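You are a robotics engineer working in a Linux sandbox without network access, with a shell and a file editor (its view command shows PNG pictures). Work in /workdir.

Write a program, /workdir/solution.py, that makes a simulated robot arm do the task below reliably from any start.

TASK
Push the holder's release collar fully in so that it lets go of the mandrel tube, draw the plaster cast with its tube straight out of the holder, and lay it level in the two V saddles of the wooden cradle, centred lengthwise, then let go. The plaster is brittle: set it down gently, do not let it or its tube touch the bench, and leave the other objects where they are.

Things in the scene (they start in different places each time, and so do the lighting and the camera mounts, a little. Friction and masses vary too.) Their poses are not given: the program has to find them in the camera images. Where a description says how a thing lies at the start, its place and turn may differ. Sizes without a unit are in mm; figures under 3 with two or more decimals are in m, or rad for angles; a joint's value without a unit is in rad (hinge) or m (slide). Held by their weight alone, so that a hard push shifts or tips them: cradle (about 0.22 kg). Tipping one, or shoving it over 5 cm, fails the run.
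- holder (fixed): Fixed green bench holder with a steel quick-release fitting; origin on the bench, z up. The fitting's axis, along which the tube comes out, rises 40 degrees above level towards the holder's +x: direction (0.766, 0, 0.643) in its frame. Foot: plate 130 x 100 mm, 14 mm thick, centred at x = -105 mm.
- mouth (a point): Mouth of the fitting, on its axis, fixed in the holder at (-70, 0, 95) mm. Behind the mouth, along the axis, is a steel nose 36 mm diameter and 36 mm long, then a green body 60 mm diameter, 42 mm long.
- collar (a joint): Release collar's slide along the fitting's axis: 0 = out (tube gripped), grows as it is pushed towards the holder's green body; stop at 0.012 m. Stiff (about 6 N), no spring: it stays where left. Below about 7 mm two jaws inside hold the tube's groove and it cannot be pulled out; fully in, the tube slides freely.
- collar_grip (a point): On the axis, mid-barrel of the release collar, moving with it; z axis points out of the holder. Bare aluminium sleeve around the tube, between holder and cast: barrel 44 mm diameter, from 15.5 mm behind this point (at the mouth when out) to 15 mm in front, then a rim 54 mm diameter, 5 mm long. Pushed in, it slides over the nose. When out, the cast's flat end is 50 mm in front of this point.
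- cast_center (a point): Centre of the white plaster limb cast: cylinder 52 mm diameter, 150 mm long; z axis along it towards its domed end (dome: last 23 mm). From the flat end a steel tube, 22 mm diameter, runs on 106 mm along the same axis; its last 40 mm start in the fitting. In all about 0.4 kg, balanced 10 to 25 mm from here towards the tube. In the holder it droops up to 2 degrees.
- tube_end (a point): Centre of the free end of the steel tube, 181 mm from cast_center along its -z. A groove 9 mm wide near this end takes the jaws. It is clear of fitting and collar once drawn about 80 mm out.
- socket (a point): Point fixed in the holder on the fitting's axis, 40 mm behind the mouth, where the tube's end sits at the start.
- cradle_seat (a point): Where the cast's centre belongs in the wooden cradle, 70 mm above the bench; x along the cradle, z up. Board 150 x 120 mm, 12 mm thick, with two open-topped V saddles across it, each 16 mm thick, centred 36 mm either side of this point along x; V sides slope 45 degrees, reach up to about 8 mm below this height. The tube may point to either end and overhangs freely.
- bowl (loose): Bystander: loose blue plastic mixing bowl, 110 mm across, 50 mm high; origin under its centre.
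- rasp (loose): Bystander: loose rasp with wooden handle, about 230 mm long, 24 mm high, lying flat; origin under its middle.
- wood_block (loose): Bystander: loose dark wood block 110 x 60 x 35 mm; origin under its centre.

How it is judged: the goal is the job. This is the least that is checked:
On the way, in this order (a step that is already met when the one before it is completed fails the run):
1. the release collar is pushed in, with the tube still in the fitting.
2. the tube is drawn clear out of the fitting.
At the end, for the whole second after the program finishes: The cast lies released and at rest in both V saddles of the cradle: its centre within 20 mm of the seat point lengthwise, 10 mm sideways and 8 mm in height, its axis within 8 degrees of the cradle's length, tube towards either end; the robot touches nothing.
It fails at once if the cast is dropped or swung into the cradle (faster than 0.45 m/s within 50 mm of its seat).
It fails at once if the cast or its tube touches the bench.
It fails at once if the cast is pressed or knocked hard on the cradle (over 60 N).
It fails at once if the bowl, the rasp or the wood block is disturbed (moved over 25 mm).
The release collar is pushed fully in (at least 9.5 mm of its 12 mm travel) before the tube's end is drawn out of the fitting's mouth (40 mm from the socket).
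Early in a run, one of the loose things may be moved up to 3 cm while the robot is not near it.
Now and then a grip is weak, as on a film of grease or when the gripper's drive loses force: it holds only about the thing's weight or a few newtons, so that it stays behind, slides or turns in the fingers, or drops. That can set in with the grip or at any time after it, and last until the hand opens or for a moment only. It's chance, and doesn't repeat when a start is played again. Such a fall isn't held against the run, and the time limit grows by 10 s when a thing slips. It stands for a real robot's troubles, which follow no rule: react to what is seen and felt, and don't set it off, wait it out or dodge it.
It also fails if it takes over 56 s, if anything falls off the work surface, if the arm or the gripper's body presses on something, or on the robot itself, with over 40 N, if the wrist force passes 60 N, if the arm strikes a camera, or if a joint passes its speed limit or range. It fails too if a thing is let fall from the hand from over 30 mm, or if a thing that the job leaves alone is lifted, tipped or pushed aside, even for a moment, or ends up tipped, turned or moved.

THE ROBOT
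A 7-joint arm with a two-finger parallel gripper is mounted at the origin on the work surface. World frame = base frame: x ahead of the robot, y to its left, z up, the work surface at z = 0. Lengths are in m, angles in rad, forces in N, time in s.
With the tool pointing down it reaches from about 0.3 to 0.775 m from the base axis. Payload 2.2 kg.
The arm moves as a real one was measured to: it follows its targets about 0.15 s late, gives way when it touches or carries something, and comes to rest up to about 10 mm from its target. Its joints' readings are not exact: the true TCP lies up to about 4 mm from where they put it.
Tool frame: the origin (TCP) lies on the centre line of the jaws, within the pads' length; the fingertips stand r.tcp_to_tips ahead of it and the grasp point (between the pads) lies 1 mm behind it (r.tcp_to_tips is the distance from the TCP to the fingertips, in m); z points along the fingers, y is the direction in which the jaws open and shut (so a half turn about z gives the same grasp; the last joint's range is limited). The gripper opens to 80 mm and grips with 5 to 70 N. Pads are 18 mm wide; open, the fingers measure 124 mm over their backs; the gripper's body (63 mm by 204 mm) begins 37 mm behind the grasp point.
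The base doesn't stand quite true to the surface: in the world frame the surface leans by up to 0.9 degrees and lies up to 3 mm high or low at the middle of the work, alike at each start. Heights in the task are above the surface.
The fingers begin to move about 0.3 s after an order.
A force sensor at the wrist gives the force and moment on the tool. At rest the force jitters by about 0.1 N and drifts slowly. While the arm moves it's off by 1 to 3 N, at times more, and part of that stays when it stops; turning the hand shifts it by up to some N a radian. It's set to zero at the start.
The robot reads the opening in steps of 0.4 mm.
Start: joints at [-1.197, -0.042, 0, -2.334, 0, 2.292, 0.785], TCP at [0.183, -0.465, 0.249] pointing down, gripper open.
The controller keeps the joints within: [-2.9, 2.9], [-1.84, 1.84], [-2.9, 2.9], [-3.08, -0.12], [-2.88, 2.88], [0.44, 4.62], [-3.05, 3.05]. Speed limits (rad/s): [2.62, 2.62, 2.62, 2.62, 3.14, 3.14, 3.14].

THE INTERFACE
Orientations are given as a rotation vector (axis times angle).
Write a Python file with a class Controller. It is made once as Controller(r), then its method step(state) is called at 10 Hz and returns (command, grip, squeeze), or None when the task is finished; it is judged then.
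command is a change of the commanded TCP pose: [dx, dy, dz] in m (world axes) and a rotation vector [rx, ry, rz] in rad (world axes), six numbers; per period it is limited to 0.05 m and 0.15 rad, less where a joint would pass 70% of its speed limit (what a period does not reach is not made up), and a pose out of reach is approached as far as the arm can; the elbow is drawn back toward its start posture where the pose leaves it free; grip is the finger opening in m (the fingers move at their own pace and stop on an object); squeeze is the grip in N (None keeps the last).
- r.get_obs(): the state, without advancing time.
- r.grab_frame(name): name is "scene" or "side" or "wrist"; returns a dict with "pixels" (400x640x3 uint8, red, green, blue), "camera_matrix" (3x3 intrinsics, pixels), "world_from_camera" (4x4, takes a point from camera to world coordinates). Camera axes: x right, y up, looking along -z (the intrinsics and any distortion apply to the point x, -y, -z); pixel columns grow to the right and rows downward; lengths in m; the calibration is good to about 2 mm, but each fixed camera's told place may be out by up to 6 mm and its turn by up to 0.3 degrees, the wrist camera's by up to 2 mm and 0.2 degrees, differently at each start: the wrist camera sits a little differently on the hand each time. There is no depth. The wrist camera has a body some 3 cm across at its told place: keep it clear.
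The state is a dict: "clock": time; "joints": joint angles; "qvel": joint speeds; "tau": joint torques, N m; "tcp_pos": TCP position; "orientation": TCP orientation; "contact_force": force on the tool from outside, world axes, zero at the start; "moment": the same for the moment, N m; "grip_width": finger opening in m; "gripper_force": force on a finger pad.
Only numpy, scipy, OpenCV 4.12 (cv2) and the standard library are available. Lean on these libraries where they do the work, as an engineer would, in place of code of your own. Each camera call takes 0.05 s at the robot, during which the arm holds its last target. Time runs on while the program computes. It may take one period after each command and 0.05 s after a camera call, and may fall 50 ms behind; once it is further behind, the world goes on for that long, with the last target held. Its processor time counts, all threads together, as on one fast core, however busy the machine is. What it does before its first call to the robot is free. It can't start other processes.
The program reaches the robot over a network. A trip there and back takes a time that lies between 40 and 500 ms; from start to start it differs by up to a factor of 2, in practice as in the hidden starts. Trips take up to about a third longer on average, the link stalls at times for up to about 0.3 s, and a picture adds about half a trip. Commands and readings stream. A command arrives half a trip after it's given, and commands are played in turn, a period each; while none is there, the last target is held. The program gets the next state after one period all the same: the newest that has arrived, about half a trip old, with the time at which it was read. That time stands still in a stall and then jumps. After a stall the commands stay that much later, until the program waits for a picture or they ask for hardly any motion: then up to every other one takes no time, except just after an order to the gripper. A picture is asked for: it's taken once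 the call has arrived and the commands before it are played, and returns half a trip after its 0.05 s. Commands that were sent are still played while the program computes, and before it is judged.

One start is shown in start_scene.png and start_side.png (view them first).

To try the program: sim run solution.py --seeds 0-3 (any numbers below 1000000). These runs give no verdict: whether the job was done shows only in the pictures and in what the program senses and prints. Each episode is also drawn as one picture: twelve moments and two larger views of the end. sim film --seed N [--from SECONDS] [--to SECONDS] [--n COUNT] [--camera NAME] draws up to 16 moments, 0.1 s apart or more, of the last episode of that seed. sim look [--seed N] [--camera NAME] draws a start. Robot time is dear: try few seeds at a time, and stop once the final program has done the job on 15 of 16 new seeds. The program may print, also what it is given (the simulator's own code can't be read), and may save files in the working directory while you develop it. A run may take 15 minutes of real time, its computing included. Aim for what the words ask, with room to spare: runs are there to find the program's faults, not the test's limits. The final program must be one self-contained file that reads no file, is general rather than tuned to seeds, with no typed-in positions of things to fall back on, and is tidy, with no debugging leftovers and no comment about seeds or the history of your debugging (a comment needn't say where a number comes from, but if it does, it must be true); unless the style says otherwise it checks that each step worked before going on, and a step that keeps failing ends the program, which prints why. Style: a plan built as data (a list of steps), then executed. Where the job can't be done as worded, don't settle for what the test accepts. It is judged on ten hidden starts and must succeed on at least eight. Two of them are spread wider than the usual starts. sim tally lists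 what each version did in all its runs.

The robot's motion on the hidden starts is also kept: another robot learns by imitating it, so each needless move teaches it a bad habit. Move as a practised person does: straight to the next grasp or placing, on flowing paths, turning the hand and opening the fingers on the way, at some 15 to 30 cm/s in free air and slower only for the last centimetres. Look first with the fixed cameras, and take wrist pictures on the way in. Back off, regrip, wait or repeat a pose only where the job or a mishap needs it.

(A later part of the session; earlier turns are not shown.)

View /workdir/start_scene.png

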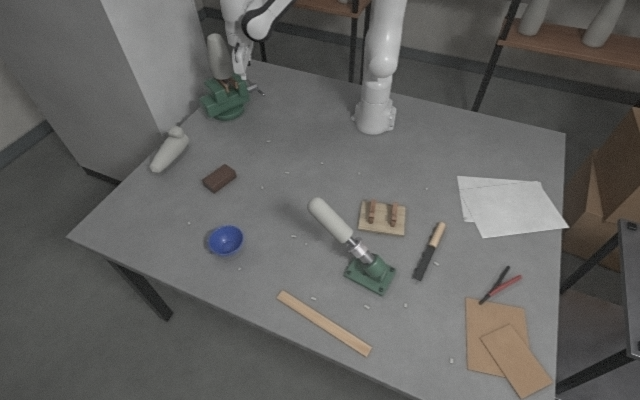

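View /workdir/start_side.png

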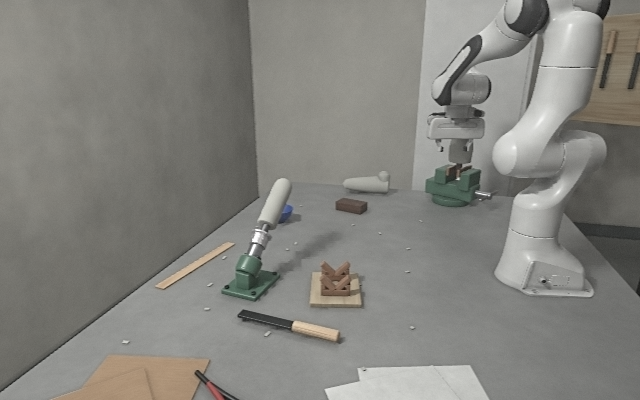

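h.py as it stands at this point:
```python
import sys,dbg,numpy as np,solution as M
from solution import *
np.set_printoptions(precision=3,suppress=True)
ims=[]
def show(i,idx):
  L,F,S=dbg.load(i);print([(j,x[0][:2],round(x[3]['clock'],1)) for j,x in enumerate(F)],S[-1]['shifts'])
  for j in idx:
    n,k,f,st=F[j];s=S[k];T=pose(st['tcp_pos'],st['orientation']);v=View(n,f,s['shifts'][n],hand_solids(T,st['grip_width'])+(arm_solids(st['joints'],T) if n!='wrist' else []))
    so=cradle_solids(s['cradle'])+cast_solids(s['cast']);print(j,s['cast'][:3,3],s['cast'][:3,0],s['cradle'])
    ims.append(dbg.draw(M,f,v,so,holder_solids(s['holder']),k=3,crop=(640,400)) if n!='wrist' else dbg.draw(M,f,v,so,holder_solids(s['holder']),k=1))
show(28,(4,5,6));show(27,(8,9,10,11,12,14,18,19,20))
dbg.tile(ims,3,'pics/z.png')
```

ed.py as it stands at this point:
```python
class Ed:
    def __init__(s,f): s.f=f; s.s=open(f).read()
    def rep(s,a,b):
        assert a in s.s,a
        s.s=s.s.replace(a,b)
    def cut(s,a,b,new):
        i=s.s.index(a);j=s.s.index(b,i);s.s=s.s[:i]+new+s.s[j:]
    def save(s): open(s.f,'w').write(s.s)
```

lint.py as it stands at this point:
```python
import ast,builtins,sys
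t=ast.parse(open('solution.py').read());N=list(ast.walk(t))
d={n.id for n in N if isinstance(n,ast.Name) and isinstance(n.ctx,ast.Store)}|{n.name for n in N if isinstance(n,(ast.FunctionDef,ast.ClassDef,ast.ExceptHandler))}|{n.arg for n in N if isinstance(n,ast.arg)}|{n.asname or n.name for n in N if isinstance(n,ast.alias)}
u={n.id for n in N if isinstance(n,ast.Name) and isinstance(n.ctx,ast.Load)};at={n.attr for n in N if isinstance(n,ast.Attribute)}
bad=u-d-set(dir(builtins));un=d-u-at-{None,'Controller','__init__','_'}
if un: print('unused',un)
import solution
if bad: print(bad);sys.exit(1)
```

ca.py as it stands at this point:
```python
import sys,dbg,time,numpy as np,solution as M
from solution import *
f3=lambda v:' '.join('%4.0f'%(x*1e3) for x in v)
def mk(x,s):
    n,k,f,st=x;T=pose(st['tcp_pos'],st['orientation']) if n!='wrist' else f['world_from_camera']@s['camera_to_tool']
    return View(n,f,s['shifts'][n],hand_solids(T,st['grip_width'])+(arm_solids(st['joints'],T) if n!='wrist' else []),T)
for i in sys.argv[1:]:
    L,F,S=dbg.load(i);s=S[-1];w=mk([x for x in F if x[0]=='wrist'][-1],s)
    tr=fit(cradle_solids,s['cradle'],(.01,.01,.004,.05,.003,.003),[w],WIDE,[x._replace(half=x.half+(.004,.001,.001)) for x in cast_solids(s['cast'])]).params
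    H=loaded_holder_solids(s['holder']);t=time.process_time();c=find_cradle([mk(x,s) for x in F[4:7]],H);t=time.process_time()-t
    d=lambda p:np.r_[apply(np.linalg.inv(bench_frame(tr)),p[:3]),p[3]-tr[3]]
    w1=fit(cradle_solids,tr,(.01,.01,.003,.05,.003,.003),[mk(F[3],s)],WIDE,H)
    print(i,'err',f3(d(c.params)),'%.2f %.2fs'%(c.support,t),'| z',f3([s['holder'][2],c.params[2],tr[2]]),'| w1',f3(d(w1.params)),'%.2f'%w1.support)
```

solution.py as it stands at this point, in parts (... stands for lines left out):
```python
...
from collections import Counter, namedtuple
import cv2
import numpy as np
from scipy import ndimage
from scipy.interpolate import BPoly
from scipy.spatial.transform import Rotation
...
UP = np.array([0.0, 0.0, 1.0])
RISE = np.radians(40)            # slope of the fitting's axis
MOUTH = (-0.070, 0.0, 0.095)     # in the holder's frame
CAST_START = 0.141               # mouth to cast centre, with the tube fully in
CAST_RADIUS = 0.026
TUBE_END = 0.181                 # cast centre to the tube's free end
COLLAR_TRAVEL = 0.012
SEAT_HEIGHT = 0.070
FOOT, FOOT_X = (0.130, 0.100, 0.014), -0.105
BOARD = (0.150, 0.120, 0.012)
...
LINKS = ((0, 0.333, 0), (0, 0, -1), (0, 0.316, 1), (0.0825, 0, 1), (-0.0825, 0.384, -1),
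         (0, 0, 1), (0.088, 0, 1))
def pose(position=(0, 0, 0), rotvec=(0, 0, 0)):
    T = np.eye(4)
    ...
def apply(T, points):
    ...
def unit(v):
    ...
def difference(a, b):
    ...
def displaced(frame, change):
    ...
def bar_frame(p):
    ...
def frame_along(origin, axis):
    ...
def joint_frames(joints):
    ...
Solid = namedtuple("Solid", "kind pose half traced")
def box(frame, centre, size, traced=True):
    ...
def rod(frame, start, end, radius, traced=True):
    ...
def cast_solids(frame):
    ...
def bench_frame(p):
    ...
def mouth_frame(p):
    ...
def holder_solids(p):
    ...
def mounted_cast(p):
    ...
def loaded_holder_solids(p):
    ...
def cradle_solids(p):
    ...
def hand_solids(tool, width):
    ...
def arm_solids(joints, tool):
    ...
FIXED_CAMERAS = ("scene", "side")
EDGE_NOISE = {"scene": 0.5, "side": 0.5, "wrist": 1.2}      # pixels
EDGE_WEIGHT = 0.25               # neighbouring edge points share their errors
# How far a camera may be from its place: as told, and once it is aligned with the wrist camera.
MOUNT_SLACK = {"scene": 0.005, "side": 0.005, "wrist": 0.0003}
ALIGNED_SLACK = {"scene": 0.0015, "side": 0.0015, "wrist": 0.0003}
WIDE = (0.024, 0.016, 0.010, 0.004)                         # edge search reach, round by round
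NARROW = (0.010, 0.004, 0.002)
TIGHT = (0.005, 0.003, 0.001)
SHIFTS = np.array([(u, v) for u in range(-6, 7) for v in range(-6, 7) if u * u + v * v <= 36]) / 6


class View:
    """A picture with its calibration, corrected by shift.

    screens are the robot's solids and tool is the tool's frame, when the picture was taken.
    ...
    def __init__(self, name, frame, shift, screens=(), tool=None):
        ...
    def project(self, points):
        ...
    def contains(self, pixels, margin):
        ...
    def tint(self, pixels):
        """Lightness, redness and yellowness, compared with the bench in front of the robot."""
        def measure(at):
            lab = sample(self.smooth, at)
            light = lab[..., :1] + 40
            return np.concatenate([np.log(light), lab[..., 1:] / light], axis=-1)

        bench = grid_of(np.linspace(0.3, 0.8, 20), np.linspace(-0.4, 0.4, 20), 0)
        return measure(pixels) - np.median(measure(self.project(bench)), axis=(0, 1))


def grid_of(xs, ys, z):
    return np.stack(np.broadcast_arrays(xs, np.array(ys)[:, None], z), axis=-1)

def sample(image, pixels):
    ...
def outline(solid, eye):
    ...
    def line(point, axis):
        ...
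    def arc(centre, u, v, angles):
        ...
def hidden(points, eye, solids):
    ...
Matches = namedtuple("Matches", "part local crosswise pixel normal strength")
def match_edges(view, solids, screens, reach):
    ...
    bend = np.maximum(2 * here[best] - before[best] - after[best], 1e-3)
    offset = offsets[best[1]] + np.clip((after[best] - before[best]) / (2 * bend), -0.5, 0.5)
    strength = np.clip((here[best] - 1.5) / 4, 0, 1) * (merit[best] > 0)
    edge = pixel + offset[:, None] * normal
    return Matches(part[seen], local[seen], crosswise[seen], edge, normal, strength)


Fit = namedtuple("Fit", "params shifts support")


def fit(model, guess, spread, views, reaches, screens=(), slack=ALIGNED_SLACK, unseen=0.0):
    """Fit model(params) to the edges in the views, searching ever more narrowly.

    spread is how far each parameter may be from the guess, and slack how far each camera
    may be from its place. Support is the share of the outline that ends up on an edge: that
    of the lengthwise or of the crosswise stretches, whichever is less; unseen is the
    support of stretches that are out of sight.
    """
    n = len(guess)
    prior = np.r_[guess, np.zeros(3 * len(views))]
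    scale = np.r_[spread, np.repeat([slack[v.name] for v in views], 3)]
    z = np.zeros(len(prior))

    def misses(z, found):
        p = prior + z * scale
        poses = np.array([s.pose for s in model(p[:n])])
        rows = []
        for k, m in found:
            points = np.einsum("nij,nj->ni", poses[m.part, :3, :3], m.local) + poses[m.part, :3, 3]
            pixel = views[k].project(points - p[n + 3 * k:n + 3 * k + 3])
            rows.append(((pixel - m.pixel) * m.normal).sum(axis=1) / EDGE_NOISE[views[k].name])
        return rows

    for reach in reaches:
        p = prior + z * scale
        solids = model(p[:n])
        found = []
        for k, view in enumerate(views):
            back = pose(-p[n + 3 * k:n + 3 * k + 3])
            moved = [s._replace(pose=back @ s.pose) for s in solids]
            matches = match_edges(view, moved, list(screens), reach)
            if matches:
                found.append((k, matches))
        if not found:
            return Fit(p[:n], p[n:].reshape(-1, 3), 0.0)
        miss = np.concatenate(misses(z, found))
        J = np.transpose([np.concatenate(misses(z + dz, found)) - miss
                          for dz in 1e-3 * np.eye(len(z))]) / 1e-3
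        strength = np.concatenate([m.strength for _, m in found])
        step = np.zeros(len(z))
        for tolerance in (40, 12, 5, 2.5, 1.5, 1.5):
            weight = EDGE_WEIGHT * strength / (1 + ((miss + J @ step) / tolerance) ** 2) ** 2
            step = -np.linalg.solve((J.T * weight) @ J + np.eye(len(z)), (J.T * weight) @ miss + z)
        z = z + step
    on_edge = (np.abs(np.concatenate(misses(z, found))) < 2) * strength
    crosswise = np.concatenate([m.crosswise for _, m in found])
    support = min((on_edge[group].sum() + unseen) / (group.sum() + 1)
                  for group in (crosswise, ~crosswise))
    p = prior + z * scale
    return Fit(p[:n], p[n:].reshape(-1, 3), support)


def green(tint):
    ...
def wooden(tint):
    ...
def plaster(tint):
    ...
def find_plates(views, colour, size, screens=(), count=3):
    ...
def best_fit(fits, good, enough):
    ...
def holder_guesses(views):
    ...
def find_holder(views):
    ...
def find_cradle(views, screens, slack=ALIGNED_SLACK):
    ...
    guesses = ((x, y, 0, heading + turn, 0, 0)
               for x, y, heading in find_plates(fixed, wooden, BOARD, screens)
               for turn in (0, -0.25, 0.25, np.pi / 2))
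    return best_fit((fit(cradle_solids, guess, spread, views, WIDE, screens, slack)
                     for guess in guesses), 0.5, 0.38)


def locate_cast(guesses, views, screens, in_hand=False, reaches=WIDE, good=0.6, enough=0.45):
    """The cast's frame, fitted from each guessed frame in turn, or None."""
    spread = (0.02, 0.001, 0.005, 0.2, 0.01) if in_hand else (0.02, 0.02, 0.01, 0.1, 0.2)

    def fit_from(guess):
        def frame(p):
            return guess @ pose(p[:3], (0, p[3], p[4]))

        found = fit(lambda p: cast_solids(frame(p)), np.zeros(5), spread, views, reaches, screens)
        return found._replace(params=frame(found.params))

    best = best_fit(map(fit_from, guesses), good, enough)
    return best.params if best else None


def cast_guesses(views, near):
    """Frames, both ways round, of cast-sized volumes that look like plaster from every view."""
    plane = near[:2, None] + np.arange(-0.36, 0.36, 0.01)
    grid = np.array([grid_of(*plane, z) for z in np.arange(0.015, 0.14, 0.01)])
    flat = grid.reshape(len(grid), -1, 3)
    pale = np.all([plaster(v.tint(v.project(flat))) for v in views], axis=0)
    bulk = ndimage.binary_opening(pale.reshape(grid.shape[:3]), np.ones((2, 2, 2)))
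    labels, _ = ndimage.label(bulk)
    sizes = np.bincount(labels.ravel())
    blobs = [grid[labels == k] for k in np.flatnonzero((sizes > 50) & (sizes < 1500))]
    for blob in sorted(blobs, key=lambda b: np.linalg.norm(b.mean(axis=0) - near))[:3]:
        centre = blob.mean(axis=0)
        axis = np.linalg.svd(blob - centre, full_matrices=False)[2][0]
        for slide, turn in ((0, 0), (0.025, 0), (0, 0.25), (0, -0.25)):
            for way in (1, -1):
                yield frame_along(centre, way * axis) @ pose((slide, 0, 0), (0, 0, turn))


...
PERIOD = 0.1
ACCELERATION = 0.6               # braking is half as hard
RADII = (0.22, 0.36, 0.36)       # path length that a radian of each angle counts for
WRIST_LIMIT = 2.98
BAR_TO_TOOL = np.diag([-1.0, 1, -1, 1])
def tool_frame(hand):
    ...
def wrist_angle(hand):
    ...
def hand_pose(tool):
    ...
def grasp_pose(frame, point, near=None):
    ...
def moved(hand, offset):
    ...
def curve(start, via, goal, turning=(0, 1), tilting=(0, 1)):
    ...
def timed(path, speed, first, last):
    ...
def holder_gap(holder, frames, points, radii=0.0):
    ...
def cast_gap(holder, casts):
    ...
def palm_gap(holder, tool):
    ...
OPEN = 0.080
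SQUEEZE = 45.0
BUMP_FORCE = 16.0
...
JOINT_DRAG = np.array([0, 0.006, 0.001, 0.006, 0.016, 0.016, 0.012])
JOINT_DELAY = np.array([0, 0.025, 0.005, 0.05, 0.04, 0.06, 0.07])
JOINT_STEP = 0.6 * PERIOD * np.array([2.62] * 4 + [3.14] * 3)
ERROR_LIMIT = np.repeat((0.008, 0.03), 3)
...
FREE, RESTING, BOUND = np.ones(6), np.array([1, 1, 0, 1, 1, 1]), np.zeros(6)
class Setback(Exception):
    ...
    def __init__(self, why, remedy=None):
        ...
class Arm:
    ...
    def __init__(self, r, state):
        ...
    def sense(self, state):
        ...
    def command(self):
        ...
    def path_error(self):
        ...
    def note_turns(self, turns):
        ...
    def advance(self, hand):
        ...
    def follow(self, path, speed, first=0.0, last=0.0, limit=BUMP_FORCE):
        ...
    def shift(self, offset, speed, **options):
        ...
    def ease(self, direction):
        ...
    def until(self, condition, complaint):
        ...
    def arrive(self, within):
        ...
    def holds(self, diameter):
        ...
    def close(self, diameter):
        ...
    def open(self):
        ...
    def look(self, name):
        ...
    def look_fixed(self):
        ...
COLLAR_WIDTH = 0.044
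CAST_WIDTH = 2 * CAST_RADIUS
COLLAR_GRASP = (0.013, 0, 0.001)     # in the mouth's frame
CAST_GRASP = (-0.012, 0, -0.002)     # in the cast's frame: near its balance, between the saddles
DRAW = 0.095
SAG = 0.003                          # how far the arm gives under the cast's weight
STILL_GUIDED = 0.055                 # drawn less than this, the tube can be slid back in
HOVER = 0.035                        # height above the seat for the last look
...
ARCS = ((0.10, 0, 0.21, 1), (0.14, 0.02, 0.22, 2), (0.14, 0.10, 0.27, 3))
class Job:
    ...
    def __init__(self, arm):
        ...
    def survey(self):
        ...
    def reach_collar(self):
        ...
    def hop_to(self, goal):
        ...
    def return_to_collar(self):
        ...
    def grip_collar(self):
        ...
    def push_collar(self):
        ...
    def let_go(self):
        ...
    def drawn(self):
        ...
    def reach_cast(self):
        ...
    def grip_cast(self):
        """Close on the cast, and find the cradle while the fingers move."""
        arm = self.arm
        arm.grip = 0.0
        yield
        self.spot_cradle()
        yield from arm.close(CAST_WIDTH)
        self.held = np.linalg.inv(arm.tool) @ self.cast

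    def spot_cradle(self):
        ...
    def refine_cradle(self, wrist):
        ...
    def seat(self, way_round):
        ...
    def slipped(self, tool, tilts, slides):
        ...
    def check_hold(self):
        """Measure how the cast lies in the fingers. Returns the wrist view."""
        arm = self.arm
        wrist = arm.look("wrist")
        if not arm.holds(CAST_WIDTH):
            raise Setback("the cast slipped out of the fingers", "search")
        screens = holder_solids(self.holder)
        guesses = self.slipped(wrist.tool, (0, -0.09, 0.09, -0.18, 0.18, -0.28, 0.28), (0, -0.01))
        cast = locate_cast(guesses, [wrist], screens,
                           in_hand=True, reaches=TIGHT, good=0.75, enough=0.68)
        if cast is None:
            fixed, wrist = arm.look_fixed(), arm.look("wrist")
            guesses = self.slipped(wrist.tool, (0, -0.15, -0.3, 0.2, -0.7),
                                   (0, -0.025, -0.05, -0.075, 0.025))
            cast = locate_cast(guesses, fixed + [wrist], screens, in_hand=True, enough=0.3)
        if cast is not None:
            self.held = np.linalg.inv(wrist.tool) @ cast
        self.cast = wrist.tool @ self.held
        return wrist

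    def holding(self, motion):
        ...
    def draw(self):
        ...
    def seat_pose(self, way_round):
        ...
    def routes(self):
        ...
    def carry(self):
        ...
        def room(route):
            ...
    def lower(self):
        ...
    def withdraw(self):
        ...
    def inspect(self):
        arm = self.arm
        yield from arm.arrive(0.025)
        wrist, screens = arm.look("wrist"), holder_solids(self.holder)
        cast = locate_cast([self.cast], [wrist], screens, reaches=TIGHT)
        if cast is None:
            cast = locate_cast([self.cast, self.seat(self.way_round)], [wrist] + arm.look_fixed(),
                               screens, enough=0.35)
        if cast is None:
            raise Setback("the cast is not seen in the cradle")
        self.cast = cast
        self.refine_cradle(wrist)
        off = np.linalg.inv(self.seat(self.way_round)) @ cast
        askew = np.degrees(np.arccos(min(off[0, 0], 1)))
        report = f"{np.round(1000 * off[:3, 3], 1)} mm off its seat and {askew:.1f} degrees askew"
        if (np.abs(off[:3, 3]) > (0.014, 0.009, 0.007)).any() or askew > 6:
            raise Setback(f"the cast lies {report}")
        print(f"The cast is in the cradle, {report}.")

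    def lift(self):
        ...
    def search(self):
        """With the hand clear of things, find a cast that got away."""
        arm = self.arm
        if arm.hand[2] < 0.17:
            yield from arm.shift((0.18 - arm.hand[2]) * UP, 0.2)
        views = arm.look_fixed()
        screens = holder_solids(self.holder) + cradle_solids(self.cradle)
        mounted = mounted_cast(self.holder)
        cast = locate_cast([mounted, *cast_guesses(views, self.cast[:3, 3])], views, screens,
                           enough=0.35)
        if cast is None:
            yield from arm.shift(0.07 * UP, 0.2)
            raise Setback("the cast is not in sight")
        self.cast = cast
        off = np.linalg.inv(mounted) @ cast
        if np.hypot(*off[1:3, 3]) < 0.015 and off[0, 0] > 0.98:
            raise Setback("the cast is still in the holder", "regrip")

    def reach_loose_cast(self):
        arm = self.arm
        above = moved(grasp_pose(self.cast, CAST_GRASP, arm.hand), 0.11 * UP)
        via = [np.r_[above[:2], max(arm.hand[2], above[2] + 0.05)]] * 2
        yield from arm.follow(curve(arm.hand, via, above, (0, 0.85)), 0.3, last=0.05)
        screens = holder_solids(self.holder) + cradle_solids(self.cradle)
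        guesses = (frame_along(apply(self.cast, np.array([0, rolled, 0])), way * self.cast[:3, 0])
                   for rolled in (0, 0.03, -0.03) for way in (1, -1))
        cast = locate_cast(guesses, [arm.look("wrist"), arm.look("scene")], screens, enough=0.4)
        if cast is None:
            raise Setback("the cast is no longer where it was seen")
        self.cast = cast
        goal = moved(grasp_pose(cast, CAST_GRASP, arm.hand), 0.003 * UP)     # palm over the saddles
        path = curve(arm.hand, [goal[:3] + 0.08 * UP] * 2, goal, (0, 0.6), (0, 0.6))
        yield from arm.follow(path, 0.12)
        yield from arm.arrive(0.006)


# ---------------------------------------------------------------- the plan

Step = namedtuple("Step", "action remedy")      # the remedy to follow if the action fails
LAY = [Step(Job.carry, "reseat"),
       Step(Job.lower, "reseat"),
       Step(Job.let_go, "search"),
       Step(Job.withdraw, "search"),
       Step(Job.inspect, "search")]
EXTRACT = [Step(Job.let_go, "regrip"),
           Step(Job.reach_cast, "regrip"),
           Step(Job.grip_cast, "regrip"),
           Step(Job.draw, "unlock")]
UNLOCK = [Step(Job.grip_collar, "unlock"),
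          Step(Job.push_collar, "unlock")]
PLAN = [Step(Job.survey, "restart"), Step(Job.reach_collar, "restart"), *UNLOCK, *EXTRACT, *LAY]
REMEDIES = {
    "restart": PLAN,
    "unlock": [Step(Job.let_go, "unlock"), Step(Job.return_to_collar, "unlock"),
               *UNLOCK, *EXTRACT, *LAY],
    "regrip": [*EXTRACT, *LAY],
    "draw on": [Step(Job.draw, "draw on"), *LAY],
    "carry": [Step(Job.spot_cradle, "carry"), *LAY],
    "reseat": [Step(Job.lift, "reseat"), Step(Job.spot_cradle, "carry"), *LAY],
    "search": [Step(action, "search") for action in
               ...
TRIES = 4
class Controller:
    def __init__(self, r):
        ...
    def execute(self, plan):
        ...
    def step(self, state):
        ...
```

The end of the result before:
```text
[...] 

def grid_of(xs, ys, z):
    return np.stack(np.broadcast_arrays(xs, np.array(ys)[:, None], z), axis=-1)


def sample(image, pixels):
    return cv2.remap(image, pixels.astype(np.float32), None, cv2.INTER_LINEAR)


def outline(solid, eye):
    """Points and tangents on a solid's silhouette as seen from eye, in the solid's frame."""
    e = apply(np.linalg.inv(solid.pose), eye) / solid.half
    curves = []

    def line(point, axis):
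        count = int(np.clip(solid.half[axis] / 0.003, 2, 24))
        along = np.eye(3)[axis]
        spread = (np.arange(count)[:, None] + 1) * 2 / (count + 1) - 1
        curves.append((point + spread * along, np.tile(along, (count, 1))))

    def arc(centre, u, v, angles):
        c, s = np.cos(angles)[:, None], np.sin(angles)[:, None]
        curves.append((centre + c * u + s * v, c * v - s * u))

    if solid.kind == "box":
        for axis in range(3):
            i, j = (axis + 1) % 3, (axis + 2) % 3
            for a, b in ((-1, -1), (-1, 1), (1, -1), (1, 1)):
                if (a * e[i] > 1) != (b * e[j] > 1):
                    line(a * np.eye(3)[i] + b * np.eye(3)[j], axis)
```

```bash
cd /workdir; sed -i 's/^show(28.*/show(27,(8,9,10,14,15,19));show(29,(7,8,9,11,12,13,17,19,21))/' h.py; python3 h.py | cut -c1-600
```

View /workdir/pics/z.png

```text
[(0, 'wr', 0.2), (1, 'sc', 0.4), (2, 'si', 0.7), (3, 'wr', 4.5), (4, 'sc', 9.4), (5, 'si', 9.6), (6, 'wr', 9.8), (7, 'wr', 11.3), (8, 'sc', 13.7), (9, 'si', 13.9), (10, 'wr', 15.6), (11, 'sc', 15.8), (12, 'sc', 18.1), (13, 'si', 18.4), (14, 'wr', 18.6), (15, 'wr', 20.0), (16, 'sc', 20.3), (17, 'si', 20.5), (18, 'wr', 20.7), (19, 'wr', 22.0), (20, 'sc', 22.3), (21, 'si', 22.5), (22, 'wr', 22.7), (23, 'wr', 26.6), (24, 'sc', 26.8), (25, 'si', 27.0), (26, 'sc', 27.9), (27, 'si', 28.2), (28, 'wr', 29.5), (29, 'sc', 29.7), (30, 'sc', 31.4), (31, 'si', 31.6), (32, 'wr', 31.8), (33, 'wr', 32.9), (34,
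8 [ 0.621 -0.172  0.044] [0.489 0.779 0.392] [ 0.727 -0.069  0.     1.424 -0.002  0.004]
9 [ 0.621 -0.172  0.044] [0.489 0.779 0.392] [ 0.727 -0.069  0.     1.424 -0.002  0.004]
10 [ 0.619 -0.168  0.033] [0.386 0.889 0.246] [ 0.727 -0.069  0.     1.424 -0.002  0.004]
14 [ 0.619 -0.168  0.033] [0.386 0.889 0.246] [ 0.725 -0.069  0.002  1.452  0.002  0.001]
15 [ 0.619 -0.16   0.13 ] [ 0.398  0.911 -0.107] [ 0.725 -0.069  0.002  1.452  0.002  0.001]
19 [ 0.731 -0.03   0.106] [ 0.118  0.993 -0.011] [ 0.729 -0.069  0.     1.457  0.002  0.001]
[(0, 'wr', 0.1), (1, 'sc', 0.3), (2, 'si', 0.5), (3, 'wr', 4.5), (4, 'sc', 9.1), (5, 'si', 9.3), (6, 'wr', 9.4), (7, 'wr', 10.8), (8, 'sc', 11.9), (9, 'si', 12.1), (10, 'wr', 14.7), (11, 'sc', 14.8), (12, 'sc', 15.6), (13, 'si', 15.8), (14, 'wr', 17.7), (15, 'sc', 17.8), (16, 'sc', 20.8), (17, 'si', 21.0), (18, 'wr', 21.1), (19, 'wr', 22.6), (20, 'sc', 22.8), (21, 'si', 23.0), (22, 'wr', 23.1), (23, 'wr', 26.4), (24, 'sc', 26.6), (25, 'si', 26.8), (26, 'wr', 27.0), (27, 'wr', 31.3), (28, 'sc', 31.5), (29, 'si', 31.7), (30, 'wr', 31.8), (31, 'sc', 32.1), (32, 'si', 32.3), (33, 'wr', 32.5), (34,
7 [ 0.572 -0.08   0.235] [-0.074 -0.781  0.62 ] [ 0.558 -0.057  0.003  1.508 -0.    -0.003]
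8 [ 0.395 -0.276  0.046] [-0.218  0.935  0.279] [ 0.558 -0.057  0.003  1.508 -0.    -0.003]
9 [ 0.395 -0.276  0.046] [-0.218  0.935  0.279] [ 0.558 -0.057  0.003  1.508 -0.    -0.003]
11 [ 0.395 -0.276  0.046] [-0.218  0.935  0.279] [ 0.558 -0.057  0.003  1.508 -0.    -0.003]
12 [ 0.167 -0.439  0.042] [-0.213  0.955  0.206] [ 0.558 -0.057  0.003  1.508 -0.    -0.003]
13 [ 0.167 -0.439  0.042] [-0.213  0.955  0.206] [ 0.558 -0.057  0.003  1.508 -0.    -0.003]
17 [ 0.163 -0.447  0.037] [-0.396  0.915  0.079] [ 0.552 -0.065  0.002  1.378  0.001  0.   ]
19 [ 0.158 -0.442  0.126] [-0.398  0.916 -0.053] [ 0.552 -0.065  0.002  1.378  0.001  0.   ]
21 [ 0.158 -0.442  0.126] [-0.398  0.916 -0.053] [ 0.552 -0.065  0.002  1.378  0.001  0.   ]
```

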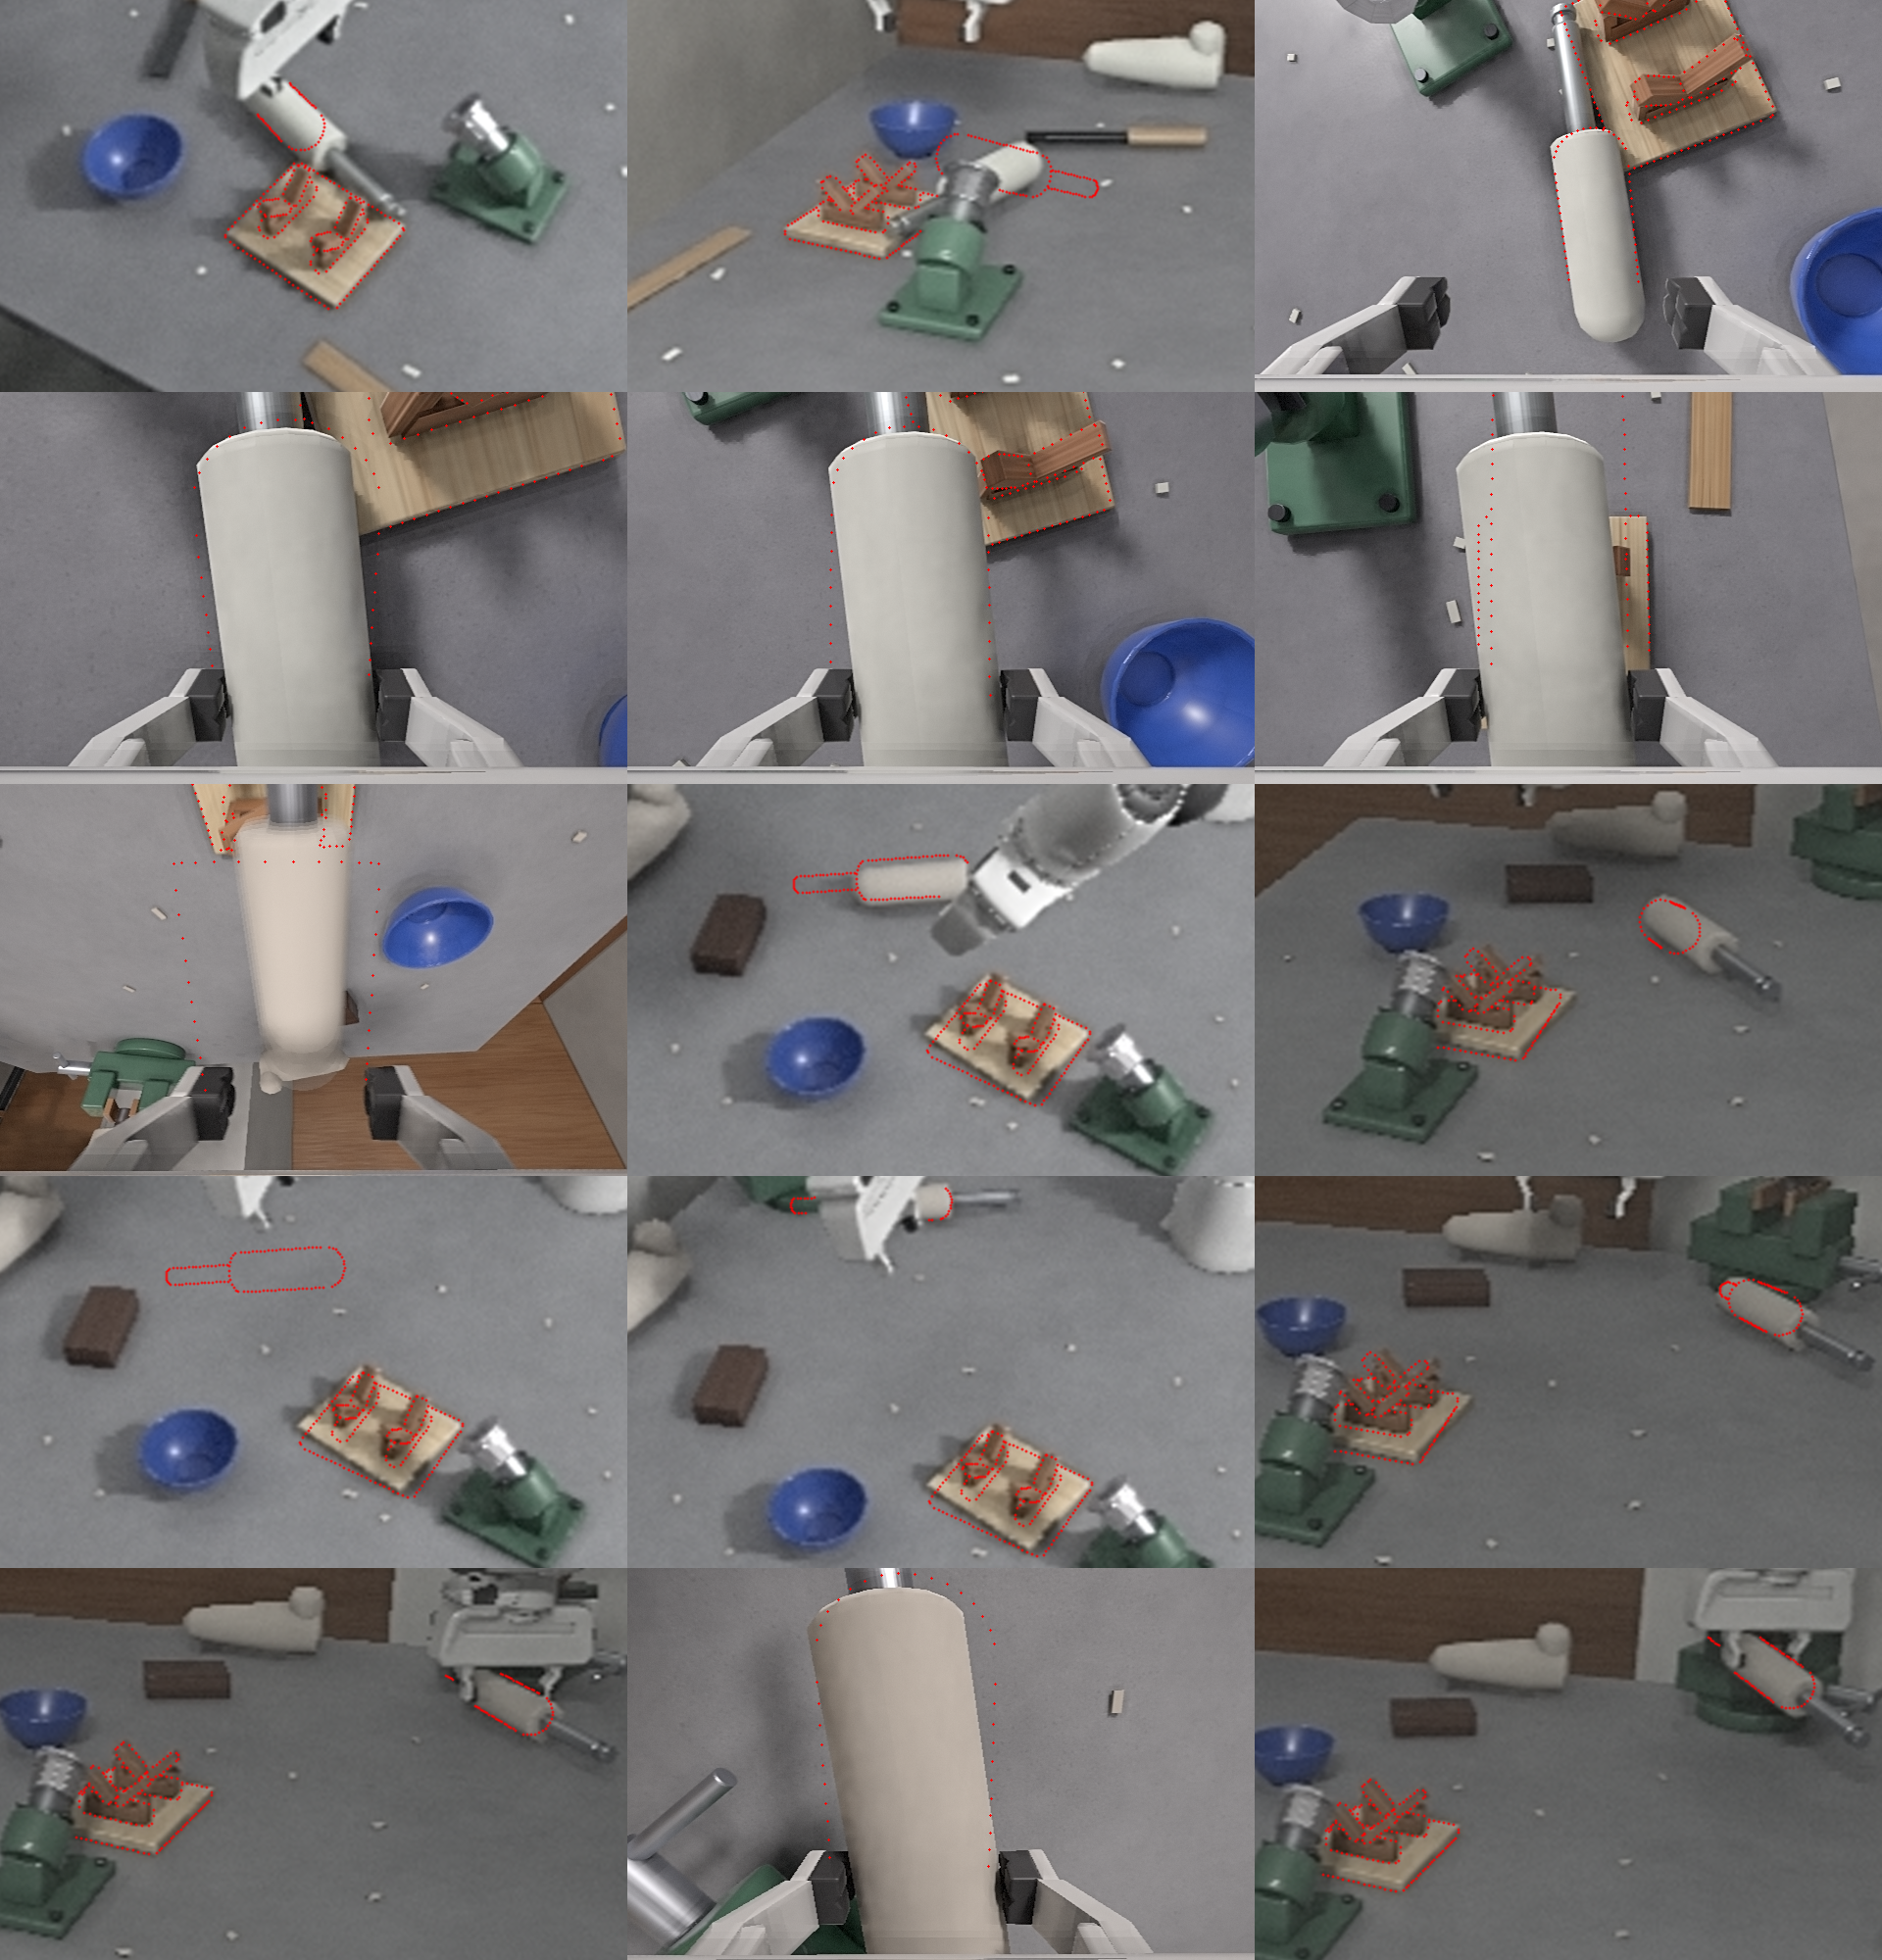

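```bash
cd /workdir; python3 - <<'E'
from ed import Ed
e=Ed('vis.py')
e.rep('"params shifts support"','"params shifts support evidence"')
e.rep("reshape(-1, 3), 0.0)","reshape(-1, 3), 0.0, 0.0)")
e.rep("reshape(-1, 3), support)","reshape(-1, 3), support, (on_edge - 0.3).sum())")
e.rep("support of stretches that are out of sight.","support of stretches that are out of sight. Evidence also grows with how much is seen.")
e.rep('''        bench = grid_of(np.linspace(0.3, 0.8, 20), np.linspace(-0.4, 0.4, 20), 0)
        return measure(pixels) - np.median(measure(self.project(bench)), axis=(0, 1))''','''        bench = self.project(grid_of(np.linspace(0.1, 0.8, 30), np.linspace(-0.6, 0.5, 40), 0))
        bench = bench[self.contains(bench, 0)]
        return measure(pixels) - (np.median(measure(bench[None])[0], axis=0) if len(bench) else 0)''')
e.cut("def locate_cast","\0" if 0 else "def cast_guesses","")
e.s=e.s[:e.s.index("def cast_guesses")]+'''def fit_cast(guess, spread, views, reaches, screens):
    """A fit whose params are the cast's frame; spread is for its x, y, z, pitch and heading."""
    def frame(p):
        return guess @ pose(p[:3], (0, p[3], p[4]))

    found = fit(lambda p: cast_solids(frame(p)), np.zeros(5), spread, views, reaches, screens)
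    return found._replace(params=frame(found.params))


def track_cast(guesses, spread, views, reaches, screens, good=0.6, enough=0.45):
    """The cast's frame, fitted from each guessed frame in turn, or None."""
    best = best_fit((fit_cast(g, spread, views, reaches, screens) for g in guesses), good, enough)
    return best.params if best else None


def find_cast(views, screens, guesses=()):
    """The frame of a cast that lies on the bench or the cradle, or at one of the guesses."""
    guesses = list(guesses)
    for z in (CAST_RADIUS, SEAT_HEIGHT):
        for x, y, heading in find_plates(views, plaster, (0.15, 2 * CAST_RADIUS, z), count=2):
            guesses += [bar_frame((x, y, z, heading + turn, 0, 0)) @ pose((slide, 0, 0))
                        for turn in (0, np.pi) for slide in (-0.015, 0.015)]
    fits = [fit_cast(guess, LOOSE, views, WIDE, screens) for guess in guesses]
    best = max(fits, key=lambda found: found.evidence, default=None)
    return best.params if best and best.evidence > 15 else None
'''
e.rep("SHIFTS = np","IN_HAND = (0.02, 0.001, 0.005, 0.2, 0.01)                    # how far the cast may be from a guess\nLOOSE = (0.02, 0.02, 0.005, 0.05, 0.2)\nSHIFTS = np")
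e.rep("(0.02, 0.001, 0.005, 0.2, 0.01)                    #","(0.02, 0.001, 0.005, 0.2, 0.01)                   #")
e.save()
e=Ed('ctl.py')
e.cut("        cast = locate_cast(guesses, [wrist], screens,","        if cast is None:","        cast = track_cast(guesses, IN_HAND, [wrist], TIGHT, screens, good=0.75, enough=0.68)\n")
e.rep("locate_cast(guesses, fixed + [wrist], screens, in_hand=True, enough=0.3)","track_cast(guesses, IN_HAND, fixed + [wrist], WIDE, screens, enough=0.3)")
e.rep("locate_cast([self.cast], [wrist], screens, reaches=TIGHT)","track_cast([self.cast], LOOSE, [wrist], TIGHT, screens, enough=0.55)")
e.cut("            cast = locate_cast([self.cast, self.seat","        if cast is None:\n            raise","            cast = find_cast([wrist] + arm.look_fixed(), screens, [self.cast])\n")
e.cut("        cast = locate_cast([mounted,","        if cast is None:","        cast = find_cast(views, screens, [mounted, mounted @ pose((0.03, 0, 0))])\n")
e.rep('''        self.held = np.linalg.inv(arm.tool) @ self.cast
''','''        between = np.diag([1, 0, 1, 1]) @ np.linalg.inv(arm.tool @ BAR_TO_TOOL) @ self.cast
        self.held = BAR_TO_TOOL @ frame_along(between[:3, 3], between[:3, 0])   # jaws square it up
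''')
e.cut("    def reach_loose_cast","        goal = moved(grasp_pose(cast",'''    def reach_loose_cast(self):
        """Go over the cast, see that it has stopped rolling, and go down around it."""
        arm = self.arm
        above = moved(grasp_pose(self.cast, CAST_GRASP, arm.hand), 0.14 * UP) * (1, 1, 1, 1, 0, 0)
        via = [np.r_[above[:2], max(arm.hand[2], above[2])]] * 2
        yield from arm.follow(curve(arm.hand, via, above, (0, 0.85), (0, 0.85)), 0.3)
        screens = holder_solids(self.holder)
        cast = find_cast([arm.look("scene"), arm.look("wrist")], screens, [self.cast])
        if cast is None:
            raise Setback("the cast is no longer where it was seen")
        self.cast = track_cast([cast], LOOSE, [arm.look("wrist")], NARROW, screens, enough=0)
        if np.linalg.norm((self.cast - cast)[:2, 3]) > 0.006:
            raise Setback("the cast is still rolling")
        cast = frame_along(self.cast[:3, 3], self.cast[:3, 0])
''')
e.rep('''        views = arm.look_fixed()
        screens = holder_solids(self.holder) + cradle_solids(self.cradle)
''','''        views = arm.look_fixed() + [arm.look("wrist")]
        screens = holder_solids(self.holder)
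''')
e.save()
E
cat vis.py ctl.py > solution.py; python3 lint.py; cat > t7.py <<'E'
exec(open('ca.py').read().split('for i in sys')[0])
f0=M.fit;ev=[]
def ff(*a,**k):
    r=f0(*a,**k);ev.append(int(r.evidence));return r
M.fit=ff;ims=[]
for i,sets in((22,[(8,9),(11,10)]),(27,[(8,9),(11,10),(29,28)]),(28,[(8,9),(11,10)]),(29,[(8,9),(11,10),(12,13),(15,14)]),(100,[(1,2)])):
    L,F,S=dbg.load(i);s=S[-1]
    for js in sets:
        V=[mk(F[j],s) for j in js];ev.clear();t=time.process_time();c=M.find_cast(V,holder_solids(s['holder']),[mounted_cast(s['holder'])]);print(i,js,sorted(ev)[::-1][:8],None if c is None else f3(np.r_[c[:3,3],c[:3,0]]),round(time.process_time()-t,2))
        if c is not None:
            ims.append(dbg.draw(M,F[js[1]][2],V[1],cast_solids(c),k=1) if V[1].name=='wrist' else dbg.draw(M,F[js[0]][2],V[0],cast_solids(c),k=2,crop=(640,400)))
dbg.tile(ims,3,'pics/z.png')
E
OPENBLAS_NUM_THREADS=1 python3 t7.py
```

View /workdir/pics/z.png

```text
22 (8, 9) [85, 84, 39, 34, 30, 23, 20, 20]  638  -74   27  252 -968    7 0.42
22 (11, 10) [42, 40, 34, 32, 31, 28, 27, 27]  180 -126   28  959  284  -21 0.35
27 (8, 9) [18, 17, 16, 13, 8, 6, 3, 3]   13 -764   65  -72 -997   -5 0.39
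27 (11, 10) [116, 108, 105, 72, 65, 63, 53, 47]  617 -172   29 -326 -944   48 0.38
27 (29, 28) [104, 101, 61, 60, 34, 30, 29, 27]  728 -120   71  -81 -997   15 0.37
28 (8, 9) [85, 83, 59, 29, 27, 22, 16, 8]  641 -137   28 -235 -972    5 0.42
28 (11, 10) [24, 21, 19, 15, 14, 13, 12, 9]  221 -160   27  974  224  -43 0.36
29 (8, 9) [44, 42, 24, 15, 15, 14, 12, 7]  381 -292   31  579 -814  -37 0.42
29 (11, 10) [16, 15, 14, 12, 12, 11, 11, 11]  -16   38   26  999   49  -23 0.36
29 (12, 13) [69, 57, 55, 55, 44, 43, 42, 40]  163 -514   18  583 -811   44 0.42
29 (15, 14) [91, 80, 68, 66, 17, 16, 14, 13]  168 -448   34  569 -821  -42 0.37
100 (1, 2) [91, 31, 22, 13, 11, 10, 2, 1]  700  -96  185 -117 -786  607 0.4
```

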